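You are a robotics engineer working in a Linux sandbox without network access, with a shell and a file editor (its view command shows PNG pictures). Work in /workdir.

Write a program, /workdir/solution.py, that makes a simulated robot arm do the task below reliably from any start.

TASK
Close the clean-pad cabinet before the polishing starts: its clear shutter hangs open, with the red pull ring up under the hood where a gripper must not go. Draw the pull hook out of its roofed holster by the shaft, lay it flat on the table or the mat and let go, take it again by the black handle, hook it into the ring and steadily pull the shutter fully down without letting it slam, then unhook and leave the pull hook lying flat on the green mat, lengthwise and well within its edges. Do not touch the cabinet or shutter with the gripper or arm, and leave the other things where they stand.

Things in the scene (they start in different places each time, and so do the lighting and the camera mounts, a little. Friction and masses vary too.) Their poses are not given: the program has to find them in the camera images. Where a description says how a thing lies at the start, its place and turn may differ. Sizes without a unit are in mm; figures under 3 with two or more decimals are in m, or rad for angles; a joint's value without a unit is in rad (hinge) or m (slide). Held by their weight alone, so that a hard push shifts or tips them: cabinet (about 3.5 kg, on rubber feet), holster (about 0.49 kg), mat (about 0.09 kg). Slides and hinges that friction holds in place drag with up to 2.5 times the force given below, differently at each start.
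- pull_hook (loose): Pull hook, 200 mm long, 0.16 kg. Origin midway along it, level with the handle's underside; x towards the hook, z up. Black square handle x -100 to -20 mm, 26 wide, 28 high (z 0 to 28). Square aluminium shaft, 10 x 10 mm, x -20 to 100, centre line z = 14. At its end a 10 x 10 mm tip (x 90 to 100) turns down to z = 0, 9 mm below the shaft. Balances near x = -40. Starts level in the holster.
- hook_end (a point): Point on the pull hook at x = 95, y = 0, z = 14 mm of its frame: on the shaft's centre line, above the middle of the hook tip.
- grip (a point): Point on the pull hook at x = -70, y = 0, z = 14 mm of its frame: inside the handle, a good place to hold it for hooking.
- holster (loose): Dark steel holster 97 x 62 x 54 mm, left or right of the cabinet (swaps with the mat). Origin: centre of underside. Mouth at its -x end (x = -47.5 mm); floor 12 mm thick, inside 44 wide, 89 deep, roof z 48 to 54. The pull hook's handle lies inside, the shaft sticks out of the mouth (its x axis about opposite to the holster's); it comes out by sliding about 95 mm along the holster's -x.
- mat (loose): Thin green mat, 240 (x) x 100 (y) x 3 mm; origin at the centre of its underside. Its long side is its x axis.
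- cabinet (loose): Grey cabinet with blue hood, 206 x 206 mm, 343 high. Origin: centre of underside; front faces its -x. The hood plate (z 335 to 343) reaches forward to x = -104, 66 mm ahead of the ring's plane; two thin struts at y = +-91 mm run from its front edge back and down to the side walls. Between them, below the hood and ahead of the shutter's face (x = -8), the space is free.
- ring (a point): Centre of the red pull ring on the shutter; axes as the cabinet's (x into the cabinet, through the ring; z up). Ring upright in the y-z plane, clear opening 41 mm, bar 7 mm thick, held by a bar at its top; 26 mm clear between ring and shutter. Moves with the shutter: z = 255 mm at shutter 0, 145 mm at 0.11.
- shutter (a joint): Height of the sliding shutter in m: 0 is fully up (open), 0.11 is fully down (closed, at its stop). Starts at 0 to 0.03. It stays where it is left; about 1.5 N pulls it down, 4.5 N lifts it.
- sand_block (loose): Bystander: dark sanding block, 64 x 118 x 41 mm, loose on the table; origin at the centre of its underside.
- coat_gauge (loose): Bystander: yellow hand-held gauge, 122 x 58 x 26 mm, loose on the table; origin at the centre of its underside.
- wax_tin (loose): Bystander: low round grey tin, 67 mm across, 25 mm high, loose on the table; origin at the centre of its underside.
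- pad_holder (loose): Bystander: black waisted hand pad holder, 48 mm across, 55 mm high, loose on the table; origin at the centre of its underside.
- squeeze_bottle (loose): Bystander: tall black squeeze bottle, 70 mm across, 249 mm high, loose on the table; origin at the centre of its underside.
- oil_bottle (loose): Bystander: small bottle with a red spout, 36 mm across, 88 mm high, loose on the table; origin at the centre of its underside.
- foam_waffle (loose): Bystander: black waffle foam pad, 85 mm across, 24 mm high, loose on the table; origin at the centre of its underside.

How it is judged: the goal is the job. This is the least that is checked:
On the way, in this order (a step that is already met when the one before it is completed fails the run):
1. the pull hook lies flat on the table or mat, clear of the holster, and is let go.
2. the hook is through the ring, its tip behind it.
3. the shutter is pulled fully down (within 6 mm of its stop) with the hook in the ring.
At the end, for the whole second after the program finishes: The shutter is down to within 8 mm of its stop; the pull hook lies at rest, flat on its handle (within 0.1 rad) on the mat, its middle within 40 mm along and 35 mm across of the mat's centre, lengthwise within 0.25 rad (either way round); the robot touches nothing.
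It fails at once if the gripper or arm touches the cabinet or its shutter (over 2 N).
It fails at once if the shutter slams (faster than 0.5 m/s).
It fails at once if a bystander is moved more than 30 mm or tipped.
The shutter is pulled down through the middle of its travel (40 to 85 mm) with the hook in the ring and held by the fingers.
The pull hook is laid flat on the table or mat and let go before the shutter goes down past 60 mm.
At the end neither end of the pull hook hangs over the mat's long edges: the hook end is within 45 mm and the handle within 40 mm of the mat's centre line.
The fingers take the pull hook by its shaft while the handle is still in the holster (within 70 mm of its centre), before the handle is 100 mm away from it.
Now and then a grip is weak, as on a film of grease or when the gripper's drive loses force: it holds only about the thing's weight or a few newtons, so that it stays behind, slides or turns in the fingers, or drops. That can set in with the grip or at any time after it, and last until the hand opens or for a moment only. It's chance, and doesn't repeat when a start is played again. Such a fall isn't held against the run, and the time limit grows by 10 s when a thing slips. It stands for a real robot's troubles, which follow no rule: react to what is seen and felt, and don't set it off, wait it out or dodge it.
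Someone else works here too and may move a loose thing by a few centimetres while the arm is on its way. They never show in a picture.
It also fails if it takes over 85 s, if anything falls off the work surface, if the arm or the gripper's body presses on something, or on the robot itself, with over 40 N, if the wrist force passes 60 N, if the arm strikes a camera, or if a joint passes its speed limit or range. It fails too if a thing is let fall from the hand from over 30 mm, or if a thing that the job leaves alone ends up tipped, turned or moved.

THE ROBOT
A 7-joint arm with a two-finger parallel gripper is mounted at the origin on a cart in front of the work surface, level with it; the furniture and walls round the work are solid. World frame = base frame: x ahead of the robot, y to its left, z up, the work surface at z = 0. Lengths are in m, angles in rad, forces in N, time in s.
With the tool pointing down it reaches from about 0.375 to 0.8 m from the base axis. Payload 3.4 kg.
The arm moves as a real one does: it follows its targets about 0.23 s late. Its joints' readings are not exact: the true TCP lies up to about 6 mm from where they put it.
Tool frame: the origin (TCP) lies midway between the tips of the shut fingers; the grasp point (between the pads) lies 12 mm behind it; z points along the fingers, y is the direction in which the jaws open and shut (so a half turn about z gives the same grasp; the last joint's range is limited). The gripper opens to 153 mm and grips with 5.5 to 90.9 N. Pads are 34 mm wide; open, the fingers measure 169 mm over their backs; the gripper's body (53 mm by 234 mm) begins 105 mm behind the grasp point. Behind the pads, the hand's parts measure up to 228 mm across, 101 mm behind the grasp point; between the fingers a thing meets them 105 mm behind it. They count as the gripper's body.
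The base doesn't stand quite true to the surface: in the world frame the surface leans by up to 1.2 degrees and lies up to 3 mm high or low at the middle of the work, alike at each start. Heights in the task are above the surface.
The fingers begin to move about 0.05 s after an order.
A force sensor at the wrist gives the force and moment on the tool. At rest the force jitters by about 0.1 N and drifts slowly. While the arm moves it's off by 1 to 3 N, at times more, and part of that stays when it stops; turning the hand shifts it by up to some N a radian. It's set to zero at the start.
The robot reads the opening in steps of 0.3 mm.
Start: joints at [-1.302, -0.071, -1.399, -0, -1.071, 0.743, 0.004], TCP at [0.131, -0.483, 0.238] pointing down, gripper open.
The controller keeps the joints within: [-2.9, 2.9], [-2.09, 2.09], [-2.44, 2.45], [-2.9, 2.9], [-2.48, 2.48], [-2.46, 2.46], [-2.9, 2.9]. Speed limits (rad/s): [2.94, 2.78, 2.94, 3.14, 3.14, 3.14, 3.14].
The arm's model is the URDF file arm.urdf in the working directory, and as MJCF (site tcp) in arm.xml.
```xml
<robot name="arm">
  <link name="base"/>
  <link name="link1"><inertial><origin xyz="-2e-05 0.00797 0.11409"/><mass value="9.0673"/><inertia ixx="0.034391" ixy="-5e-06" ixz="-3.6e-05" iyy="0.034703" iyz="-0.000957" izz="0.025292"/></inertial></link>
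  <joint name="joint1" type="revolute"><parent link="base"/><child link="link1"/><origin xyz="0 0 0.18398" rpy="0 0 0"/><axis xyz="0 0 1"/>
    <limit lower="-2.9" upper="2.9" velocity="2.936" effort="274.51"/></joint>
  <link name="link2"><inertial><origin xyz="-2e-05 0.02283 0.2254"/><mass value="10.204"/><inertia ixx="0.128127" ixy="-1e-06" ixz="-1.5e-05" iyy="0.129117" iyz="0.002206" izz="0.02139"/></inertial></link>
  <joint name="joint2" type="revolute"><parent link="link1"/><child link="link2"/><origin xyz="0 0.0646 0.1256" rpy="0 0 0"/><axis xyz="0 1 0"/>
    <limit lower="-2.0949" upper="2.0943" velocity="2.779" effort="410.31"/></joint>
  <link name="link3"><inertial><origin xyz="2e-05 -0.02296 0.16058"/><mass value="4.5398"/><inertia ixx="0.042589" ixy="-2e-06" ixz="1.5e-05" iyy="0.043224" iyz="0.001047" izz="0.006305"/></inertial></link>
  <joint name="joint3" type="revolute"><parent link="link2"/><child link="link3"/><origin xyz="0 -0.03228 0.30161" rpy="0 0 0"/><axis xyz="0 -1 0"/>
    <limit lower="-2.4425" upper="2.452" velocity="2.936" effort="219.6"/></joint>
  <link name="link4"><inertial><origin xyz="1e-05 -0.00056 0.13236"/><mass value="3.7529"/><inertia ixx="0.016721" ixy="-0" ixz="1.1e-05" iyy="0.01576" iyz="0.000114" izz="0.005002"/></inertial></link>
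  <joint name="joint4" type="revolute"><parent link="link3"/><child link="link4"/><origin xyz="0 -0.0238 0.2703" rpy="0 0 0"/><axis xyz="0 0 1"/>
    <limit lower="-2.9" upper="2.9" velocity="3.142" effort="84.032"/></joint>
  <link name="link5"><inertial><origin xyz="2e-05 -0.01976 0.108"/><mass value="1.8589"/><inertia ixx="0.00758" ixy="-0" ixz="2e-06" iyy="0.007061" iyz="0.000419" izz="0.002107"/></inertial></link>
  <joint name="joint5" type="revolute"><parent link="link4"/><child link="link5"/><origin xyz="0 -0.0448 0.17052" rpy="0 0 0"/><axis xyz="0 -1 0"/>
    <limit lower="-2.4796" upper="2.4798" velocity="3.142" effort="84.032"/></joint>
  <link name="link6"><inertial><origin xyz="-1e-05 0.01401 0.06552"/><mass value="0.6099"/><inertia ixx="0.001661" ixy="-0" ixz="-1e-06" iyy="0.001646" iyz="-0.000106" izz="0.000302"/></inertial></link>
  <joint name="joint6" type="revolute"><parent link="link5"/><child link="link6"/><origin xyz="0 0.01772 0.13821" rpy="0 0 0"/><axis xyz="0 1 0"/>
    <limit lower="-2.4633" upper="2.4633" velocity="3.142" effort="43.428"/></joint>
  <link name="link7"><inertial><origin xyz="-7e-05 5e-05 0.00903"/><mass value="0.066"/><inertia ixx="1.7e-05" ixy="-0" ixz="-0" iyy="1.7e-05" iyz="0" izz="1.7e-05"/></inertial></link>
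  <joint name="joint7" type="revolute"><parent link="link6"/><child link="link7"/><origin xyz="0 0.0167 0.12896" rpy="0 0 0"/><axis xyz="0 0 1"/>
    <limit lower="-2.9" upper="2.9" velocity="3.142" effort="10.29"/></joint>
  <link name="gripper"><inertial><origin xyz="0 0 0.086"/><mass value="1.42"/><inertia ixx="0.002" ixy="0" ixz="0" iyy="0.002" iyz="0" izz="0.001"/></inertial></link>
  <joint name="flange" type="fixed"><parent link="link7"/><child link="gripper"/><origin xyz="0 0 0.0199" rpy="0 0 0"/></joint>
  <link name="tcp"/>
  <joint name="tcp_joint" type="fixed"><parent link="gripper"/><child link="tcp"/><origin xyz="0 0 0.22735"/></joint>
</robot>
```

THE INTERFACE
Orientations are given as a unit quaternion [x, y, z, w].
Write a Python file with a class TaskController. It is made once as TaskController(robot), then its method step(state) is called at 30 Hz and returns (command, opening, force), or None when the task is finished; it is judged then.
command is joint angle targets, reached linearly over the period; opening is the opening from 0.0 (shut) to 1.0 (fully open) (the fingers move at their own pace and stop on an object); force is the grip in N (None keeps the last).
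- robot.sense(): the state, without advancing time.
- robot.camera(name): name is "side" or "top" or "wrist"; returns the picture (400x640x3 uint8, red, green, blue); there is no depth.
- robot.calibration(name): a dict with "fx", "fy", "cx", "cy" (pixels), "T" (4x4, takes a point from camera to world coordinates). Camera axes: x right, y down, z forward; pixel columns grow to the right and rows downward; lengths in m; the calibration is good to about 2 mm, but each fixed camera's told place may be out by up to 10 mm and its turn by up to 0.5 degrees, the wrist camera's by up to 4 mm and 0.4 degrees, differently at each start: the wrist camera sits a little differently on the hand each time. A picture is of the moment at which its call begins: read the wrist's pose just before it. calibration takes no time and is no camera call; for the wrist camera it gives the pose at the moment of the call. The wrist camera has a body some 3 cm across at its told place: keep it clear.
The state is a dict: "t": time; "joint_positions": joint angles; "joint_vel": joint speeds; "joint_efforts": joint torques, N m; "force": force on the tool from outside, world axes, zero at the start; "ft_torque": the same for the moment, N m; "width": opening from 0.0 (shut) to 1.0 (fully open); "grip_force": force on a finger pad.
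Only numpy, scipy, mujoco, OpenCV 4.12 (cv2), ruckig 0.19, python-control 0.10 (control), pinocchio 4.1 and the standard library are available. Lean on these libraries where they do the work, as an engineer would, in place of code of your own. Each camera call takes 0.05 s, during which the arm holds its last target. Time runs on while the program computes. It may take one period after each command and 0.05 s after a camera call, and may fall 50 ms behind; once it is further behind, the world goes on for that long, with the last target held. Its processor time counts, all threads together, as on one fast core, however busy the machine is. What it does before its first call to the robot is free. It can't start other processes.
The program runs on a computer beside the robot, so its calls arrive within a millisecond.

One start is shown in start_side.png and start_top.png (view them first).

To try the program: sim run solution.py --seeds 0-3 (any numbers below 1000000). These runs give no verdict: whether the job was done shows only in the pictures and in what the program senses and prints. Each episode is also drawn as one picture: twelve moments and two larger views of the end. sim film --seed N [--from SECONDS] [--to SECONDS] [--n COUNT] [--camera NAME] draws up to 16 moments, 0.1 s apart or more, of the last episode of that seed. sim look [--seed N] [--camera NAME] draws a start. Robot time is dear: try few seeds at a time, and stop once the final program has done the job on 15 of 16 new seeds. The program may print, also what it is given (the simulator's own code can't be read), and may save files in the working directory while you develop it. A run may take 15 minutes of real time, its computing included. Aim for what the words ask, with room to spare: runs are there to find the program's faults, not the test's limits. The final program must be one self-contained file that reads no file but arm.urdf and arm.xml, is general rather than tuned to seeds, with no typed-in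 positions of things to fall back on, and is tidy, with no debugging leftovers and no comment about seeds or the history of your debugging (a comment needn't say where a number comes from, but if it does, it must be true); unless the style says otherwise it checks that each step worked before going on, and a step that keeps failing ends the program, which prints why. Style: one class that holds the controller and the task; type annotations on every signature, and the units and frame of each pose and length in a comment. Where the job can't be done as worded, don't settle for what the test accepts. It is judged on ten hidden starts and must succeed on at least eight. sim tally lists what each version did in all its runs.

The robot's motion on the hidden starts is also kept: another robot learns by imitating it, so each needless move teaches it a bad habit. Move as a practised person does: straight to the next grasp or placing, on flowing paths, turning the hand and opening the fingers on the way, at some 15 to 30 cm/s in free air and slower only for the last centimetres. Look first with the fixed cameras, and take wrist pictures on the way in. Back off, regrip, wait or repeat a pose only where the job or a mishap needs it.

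```bash
cd /workdir; ls -la; cat arm.xml; sim --help; nproc
```

View /workdir/start_side.png

View /workdir/start_top.png

```text
total 780
drwxr-xr-x  3 agent agent   4096 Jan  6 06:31 .
drwxr-xr-x 23 root  root    4096 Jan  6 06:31 ..
-rw-r--r--  1 agent agent   3488 Jan  1  1970 arm.urdf
-rw-r--r--  1 agent agent   2423 Jan  1  1970 arm.xml
drwxr-xr-x  2 agent agent   4096 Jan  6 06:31 pics
-rw-r--r--  1 agent agent 418832 Jan  1  1970 start_side.png
-rw-r--r--  1 agent agent 353070 Jan  1  1970 start_top.png
<mujoco model="arm">
  <compiler angle="radian" eulerseq="XYZ"/>
  <worldbody>
    <body name="link1" pos="0 0 0.18398" euler="0 0 0">
      <joint name="joint1" axis="0 0 1" range="-2.9 2.9" armature="11.5"/>
      <inertial pos="-2e-05 0.00797 0.11409" mass="9.0673" fullinertia="0.034391 0.034703 0.025292 -5e-06 -3.6e-05 -0.000957"/>
      <body name="link2" pos="0 0.0646 0.1256" euler="0 0 0">
        <joint name="joint2" axis="0 1 0" range="-2.0949 2.0943" armature="19.7"/>
        <inertial pos="-2e-05 0.02283 0.2254" mass="10.204" fullinertia="0.128127 0.129117 0.02139 -1e-06 -1.5e-05 0.002206"/>
        <body name="link3" pos="0 -0.03228 0.30161" euler="0 0 0">
          <joint name="joint3" axis="0 -1 0" range="-2.4425 2.452" armature="10.8"/>
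          <inertial pos="2e-05 -0.02296 0.16058" mass="4.5398" fullinertia="0.042589 0.043224 0.006305 -2e-06 1.5e-05 0.001047"/>
          <body name="link4" pos="0 -0.0238 0.2703" euler="0 0 0">
            <joint name="joint4" axis="0 0 1" range="-2.9 2.9" armature="1.33"/>
            <inertial pos="1e-05 -0.00056 0.13236" mass="3.7529" fullinertia="0.016721 0.01576 0.005002 -0 1.1e-05 0.000114"/>
            <body name="link5" pos="0 -0.0448 0.17052" euler="0 0 0">
              <joint name="joint5" axis="0 -1 0" range="-2.4796 2.4798" armature="0.683"/>
              <inertial pos="2e-05 -0.01976 0.108" mass="1.8589" fullinertia="0.00758 0.007061 0.002107 -0 2e-06 0.000419"/>
              <body name="link6" pos="0 0.01772 0.13821" euler="0 0 0">
                <joint name="joint6" axis="0 1 0" range="-2.4633 2.4633" armature="0.244"/>
                <inertial pos="-1e-05 0.01401 0.06552" mass="0.6099" fullinertia="0.001661 0.001646 0.000302 -0 -1e-06 -0.000106"/>
                <body name="link7" pos="0 0.0167 0.12896" euler="0 0 0">
                  <joint name="joint7" axis="0 0 1" range="-2.9 2.9" armature="0.0309"/>
                  <inertial pos="-7e-05 5e-05 0.00903" mass="0.066" fullinertia="1.7e-05 1.7e-05 1.7e-05 -0 -0 0"/>
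                  <body name="gripper" pos="0 0 0.0199" euler="0 0 0">
                    <inertial pos="0 0 0.086" mass="1.42" diaginertia="0.002 0.002 0.001"/>
                    <site name="tcp" pos="0 0 0.22735"/>
                  </body>
                </body>
              </body>
            </body>
          </body>
        </body>
      </body>
    </body>
  </worldbody>
</mujoco>usage: sim [-h] {run,look,film,tally} ...

positional arguments:
  {run,look,film,tally}

options:
  -h, --help            show this help message and exit
4
```

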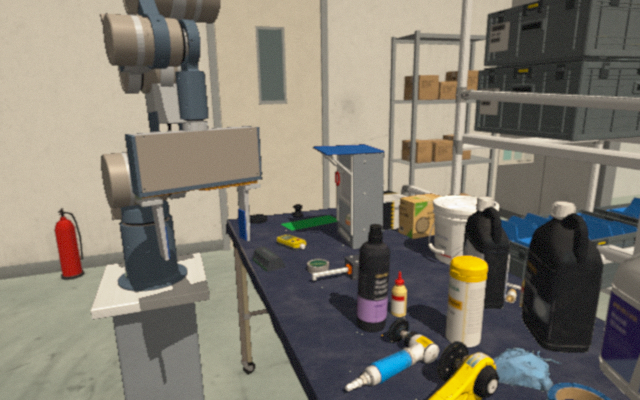

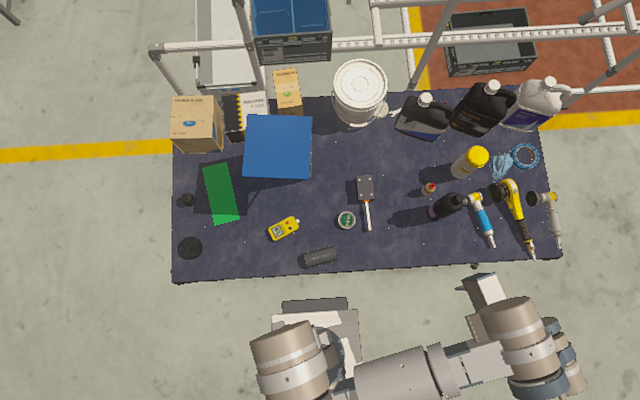

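```bash
cd /workdir; for c in run look film tally; do sim $c --help; done; ls pics; python3 -c "import cv2, mujoco; print(cv2.__version__, mujoco.__version__)"; python3 -c "import matplotlib, PIL"; sim tally
```

```text
usage: sim run [-h] [--seeds SEEDS] [--film] program

positional arguments:
  program

options:
  -h, --help     show this help message and exit
  --seeds SEEDS
  --film
usage: sim look [-h] [--seed SEED] [--camera CAMERA]

options:
  -h, --help       show this help message and exit
  --seed SEED
  --camera CAMERA
usage: sim film [-h] [--seed SEED] [--from START] [--to STOP] [--n N]
                [--camera CAMERA]

options:
  -h, --help       show this help message and exit
  --seed SEED
  --from START
  --to STOP
  --n N
  --camera CAMERA
usage: sim tally [-h] [program]

positional arguments:
  program

options:
  -h, --help  show this help message and exit
4.12.0 3.10.0
no runs yet
```

```bash
cd /workdir; mkdir -p d; cat > grab.py <<'E'
import numpy as np, pickle, os, glob
class TaskController:
    def __init__(s, robot):
        s.r=robot
    def step(s, st):
        d={'st':st}
        for c in ('top','side','wrist'):
            d[c+'_cal']=s.r.calibration(c); d[c]=s.r.camera(c)
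        n=len(glob.glob('/workdir/d/s*.pkl'))
        pickle.dump(d,open(f'/workdir/d/s{n}.pkl','wb'))
        np.set_printoptions(precision=4,suppress=True)
        print(n, st, [d[c+'_cal'] for c in ('top','side','wrist')])
        return None
E
time sim run grab.py --seeds 0-0; ls d pics
```

```text
seed 0: ran (1.45 s)
  peaks (forces smoothed over 0.04 s; joint_speed as a share of its limit): {'wrist_N': 0.02, 'joint_speed': 0.0}
  printed:
    0 {'t': 0.0, 'joint_positions': array([-1.3023, -0.0705, -1.3986,  0.0001, -1.0712,  0.7428,  0.0037]), 'joint_vel': array([-0.0011, -0.0005, -0.001 ,  0.0001,  0.0003,  0.0014, -0.    ]), 'joint_efforts': array([ -0.4449, -36.4774,  43.2505,  -1.4151,   3.3441,  -0.0281,
             0.0544]), 'force': array([0., 0., 0.]), 'ft_torque': array([-0.0041, -0.0026, -0.0061]), 'grip_force': 0.0, 'width': 1.0003008502289077} [{'fx': 383.94084830655953, 'fy': 383.94084830655953, 'cx': 314.88038681837276, 'cy': 200.15179080157165, 'T': array([[-0.0072, -0.9773,  0.2117,  0.2682],
           [-0.9999,  0.0098,  0.0112, -0.0246],
           [-0.0131, -0.2116, -0.9773,  1.4489],
           [ 0.    ,  0.    ,  0.    ,  1.    ]])}, {'fx': 417.8630925084063, 'fy': 417.8630925084063, 'cx': 318.14416020459913, 'cy': 201.32538785149902, 'T': array([[ 0.9385, -0.1046,  0.3291,  0.0711],
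           [-0.3443, -0.2098,  0.9151, -1.3034],
           [-0.0267, -0.9721, -0.2329,  0.4862],
           [ 0.    ,  0.    ,  0.    ,  1.    ]])}, {'fx': 436.0956939187478, 'fy': 436.0956939187478, 'cx': 318.6507080062621, 'cy': 200.6254701953325, 'T': array([[-0.9652, -0.2545, -0.0602,  0.1314],
           [-0.2615,  0.9393,  0.2222, -0.5597],
           [ 0.    ,  0.2302, -0.9731,  0.4448],
           [ 0.    ,  0.    ,  0.    ,  1.    ]])}]
1 run
d:
s0.pkl

pics:

real	0m9.756s
user	0m0.052s
sys	0m0.008s
```

```bash
cd /workdir; sim run grab.py --seeds 1-11 | grep -c ran; ls d pics; cat > mont.py <<'E'
import pickle,cv2,numpy as np
D=[pickle.load(open(f'd/s{i}.pkl','rb')) for i in range(12)]
t=[cv2.resize(d['top'][70:310,150:470,::-1],None,fx=2,fy=2,interpolation=cv2.INTER_CUBIC) for d in D]
cv2.imwrite('m_top.png',np.vstack([np.hstack(t[i:i+3]) for i in range(0,12,3)]))
t=[cv2.resize(d['side'][110:350,200:520,::-1],None,fx=2,fy=2,interpolation=cv2.INTER_CUBIC) for d in D]
cv2.imwrite('m_side.png',np.vstack([np.hstack(t[i:i+3]) for i in range(0,12,3)]))
cv2.imwrite('m_w.png',D[0]['wrist'][...,::-1])
for d in D: print(np.round(d['top_cal']['T'][:3,3],3),np.round(d['side_cal']['T'][:3,3],3),np.round(d['wrist_cal']['T'][:3,3],3),d['wrist_cal']['fx'])
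E
python3 mont.py
```

View /workdir/m_top.png

View /workdir/m_side.png

View /workdir/m_w.png

```text
11
d:
s0.pkl
s1.pkl
s10.pkl
s11.pkl
s2.pkl
s3.pkl
s4.pkl
s5.pkl
s6.pkl
s7.pkl
s8.pkl
s9.pkl

pics:
[ 0.268 -0.025  1.449] [ 0.071 -1.303  0.486] [ 0.131 -0.56   0.445] 436.0956939187478
[ 0.267 -0.044  1.468] [ 0.071 -1.302  0.503] [ 0.131 -0.56   0.445] 436.0956939187478
[ 0.263 -0.034  1.441] [ 0.089 -1.299  0.51 ] [ 0.131 -0.56   0.445] 436.0956939187478
[ 0.266 -0.036  1.436] [ 0.078 -1.299  0.511] [ 0.131 -0.56   0.445] 436.0956939187478
[ 0.253 -0.044  1.474] [ 0.095 -1.302  0.506] [ 0.131 -0.56   0.445] 436.0956939187478
[ 0.248 -0.055  1.471] [ 0.072 -1.305  0.514] [ 0.131 -0.56   0.445] 436.0956939187478
[ 0.242 -0.037  1.467] [ 0.098 -1.31   0.498] [ 0.131 -0.56   0.445] 436.0956939187478
[ 0.263 -0.027  1.439] [ 0.072 -1.32   0.483] [ 0.131 -0.56   0.445] 436.0956939187478
[ 0.24  -0.032  1.463] [ 0.098 -1.298  0.506] [ 0.131 -0.56   0.445] 436.0956939187478
[ 0.255 -0.043  1.472] [ 0.085 -1.28   0.489] [ 0.131 -0.56   0.445] 436.0956939187478
[ 0.242 -0.04   1.467] [ 0.089 -1.322  0.492] [ 0.131 -0.56   0.445] 436.0956939187478
[ 0.24  -0.038  1.441] [ 0.078 -1.307  0.496] [ 0.131 -0.56   0.445] 436.0956939187478
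```

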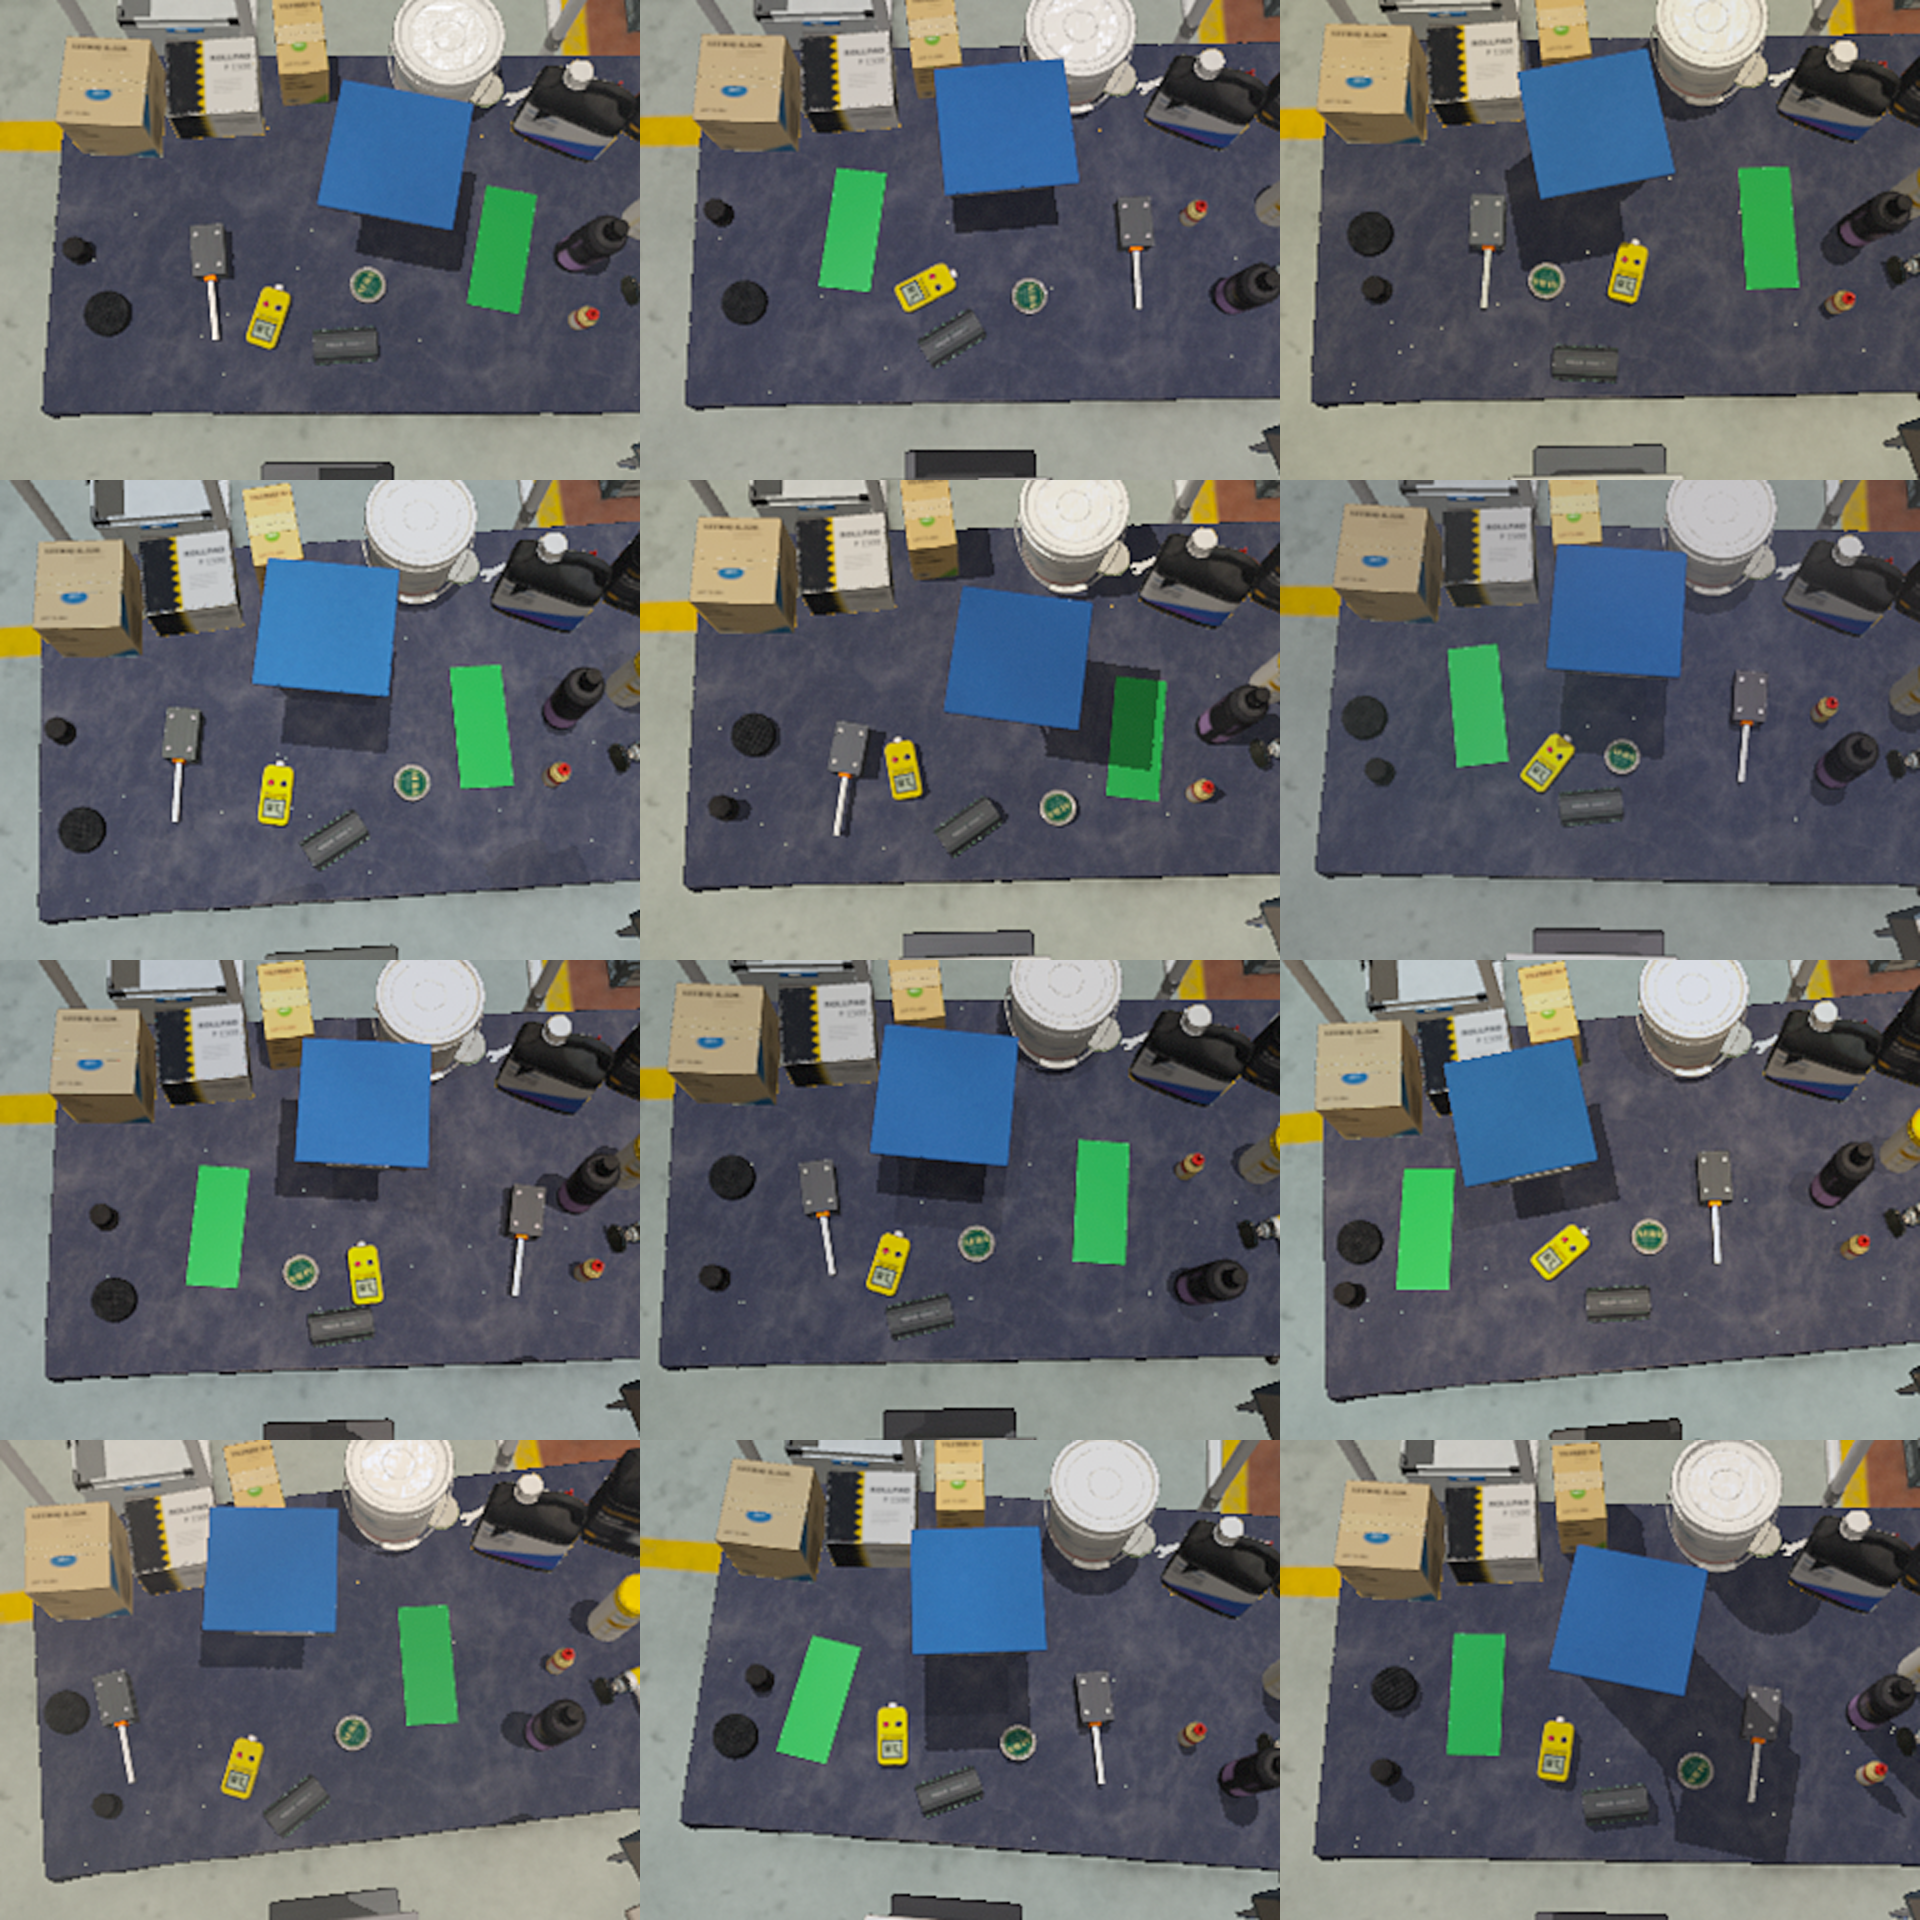

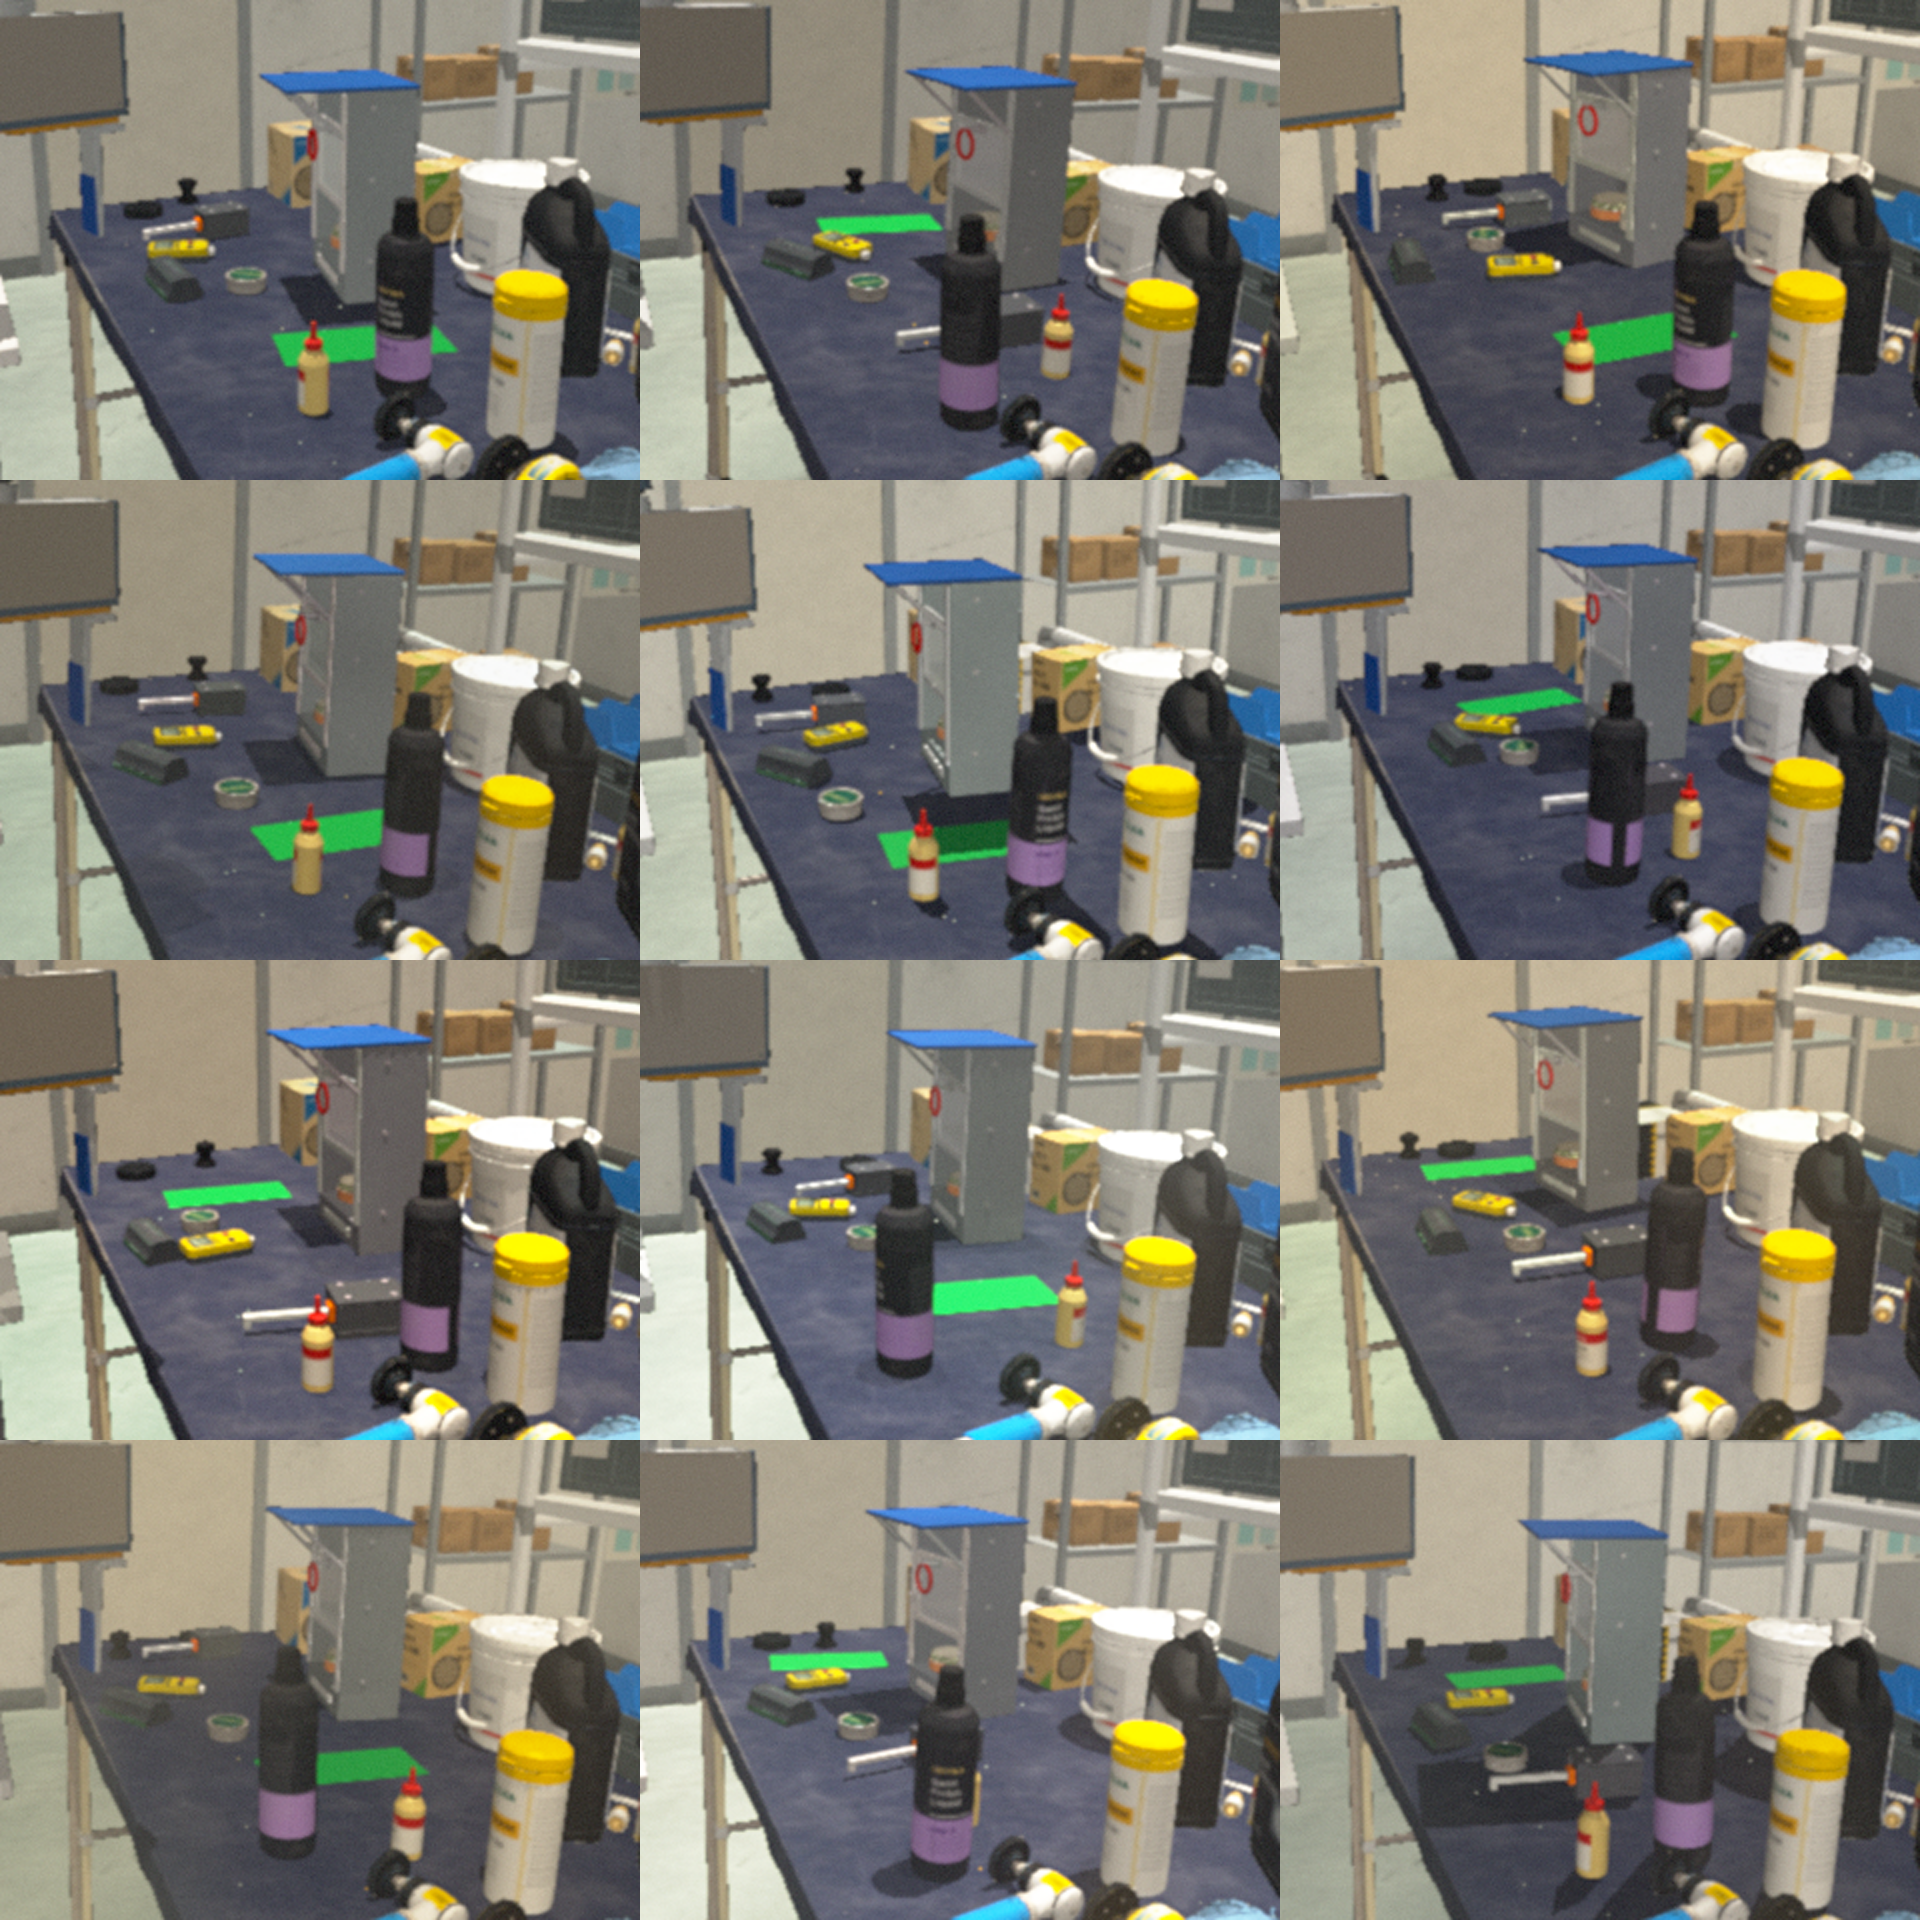

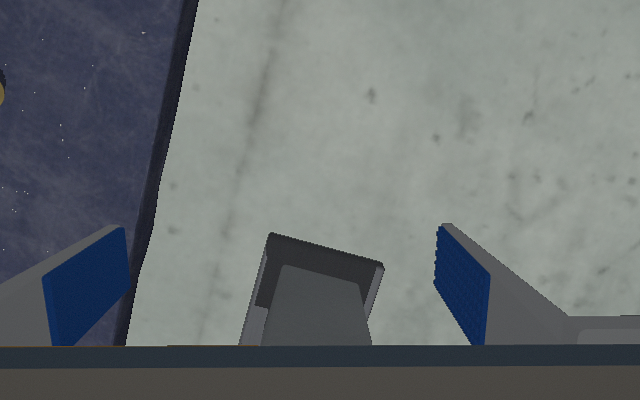

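```bash
cd /workdir; cat > geo.py <<'E'
import pickle,cv2,numpy as np,mujoco
np.set_printoptions(precision=4,suppress=True)
D=[pickle.load(open(f'd/s{i}.pkl','rb')) for i in range(12)]
m=mujoco.MjModel.from_xml_path('arm.xml');dd=mujoco.MjData(m)
def fk(q):
    dd.qpos[:]=q;mujoco.mj_kinematics(m,dd);T=np.eye(4);T[:3,:3]=dd.site_xmat[0].reshape(3,3);T[:3,3]=dd.site_xpos[0];return T
for d in D[:3]:
    T=fk(d['st']['joint_positions']);print(T);print(np.linalg.inv(T)@d['wrist_cal']['T'])
def bp(c,uv,z):
    uv=np.atleast_2d(uv);r=np.c_[(uv[:,0]-c['cx'])/c['fx'],(uv[:,1]-c['cy'])/c['fy'],np.ones(len(uv))]@c['T'][:3,:3].T
    o=c['T'][:3,3];return o+r*((z-o[2])/r[:,2])[:,None]
for d in D:
    h=cv2.cvtColor(d['top'],cv2.COLOR_RGB2HSV);out=[]
    for lo,hi,z in (((100,140,80),(115,255,255),.343),((55,120,50),(80,255,255),.003),((5,150,130),(17,255,255),.035)):
        k=cv2.inRange(h,lo,hi);k[:90]=0;k[:,:160]=0;k[:,450:]=0;k[290:]=0
        n,l,s,c=cv2.connectedComponentsWithStats(k);i=1+np.argmax(s[1:,4]);v,u=np.nonzero(l==i)
        P=bp(d['top_cal'],np.c_[u,v].astype(float),z);r=cv2.minAreaRect((P[:,:2]*1000).astype('f4'));out.append(np.round([*r[0],*r[1],r[2]]).astype(int))
    print(*out)
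print(bp(D[0]['top_cal'],np.array([[172,275],[470,275],[180,125],[470,100.]]),0))
E
python3 geo.py
```

```text
[[-0.2617  0.9651 -0.0001  0.1309]
 [ 0.9651  0.2617  0.0006 -0.4824]
 [ 0.0006  0.0001 -1.      0.2383]
 [ 0.      0.      0.      1.    ]]
[[ 0.0002  0.9733  0.2297 -0.0746]
 [-1.      0.0003 -0.     -0.0196]
 [-0.0001 -0.2297  0.9733 -0.2066]
 [ 0.      0.      0.      1.    ]]
[[-0.2617  0.9651 -0.0001  0.1309]
 [ 0.9651  0.2617  0.0006 -0.4824]
 [ 0.0006  0.0001 -1.      0.2383]
 [ 0.      0.      0.      1.    ]]
[[ 0.0002  0.9733  0.2296 -0.0746]
 [-1.      0.0003 -0.     -0.0196]
 [-0.0001 -0.2296  0.9733 -0.2066]
 [ 0.      0.      0.      1.    ]]
[[-0.2617  0.9651 -0.0001  0.1309]
 [ 0.9651  0.2617  0.0006 -0.4824]
 [ 0.0006  0.0001 -1.      0.2383]
 [ 0.      0.      0.      1.    ]]
[[ 0.0002  0.9733  0.2296 -0.0746]
 [-1.      0.0003 -0.     -0.0196]
 [-0.0001 -0.2296  0.9733 -0.2066]
 [ 0.      0.      0.      1.    ]]
[ 674 -113  207  207   79] [ 603 -339  101  241   78] [547 213   8   8   1]
[705 -83 208 205   5] [627 208 103 244  83] [ 573 -339    8   23    9]
[688  -4 207 205  10] [ 599 -324  240  101    1] [563 210  19   4  89]
[683 -39 205 204  80] [ 586 -319  101  239   89] [560 263   7   4  85]
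[ 625 -102  206  207   81] [ 564 -342  101  241   82] [501 225  19   8  88]
[692 -41 206 205  87] [623 235 243 103   8] [ 589 -290   15    8   89]
[683 -87 205 205  84] [571 196 102 240  84] [ 517 -393    4    8   85]
[682  -6 206 208  84] [ 592 -298  102  241   85] [568 220   8   4   1]
[686  89 208 208   6] [598 325 103 240  84] [ 471 -502   15    3   70]
[713  25 204 205  82] [ 611 -239  100  239   86] [564 363  23   8  83]
[678  -7 206 206   6] [562 296 103 242  80] [ 543 -242    4   19    4]
[625 -48 206 206  79] [587 243 239 102   0] [ 497 -293    8   22    1]
[[ 0.3023  0.5261  0.    ]
 [ 0.294  -0.5777  0.    ]
 [ 0.8991  0.5364  0.    ]
 [ 0.9927 -0.6422  0.    ]]
```

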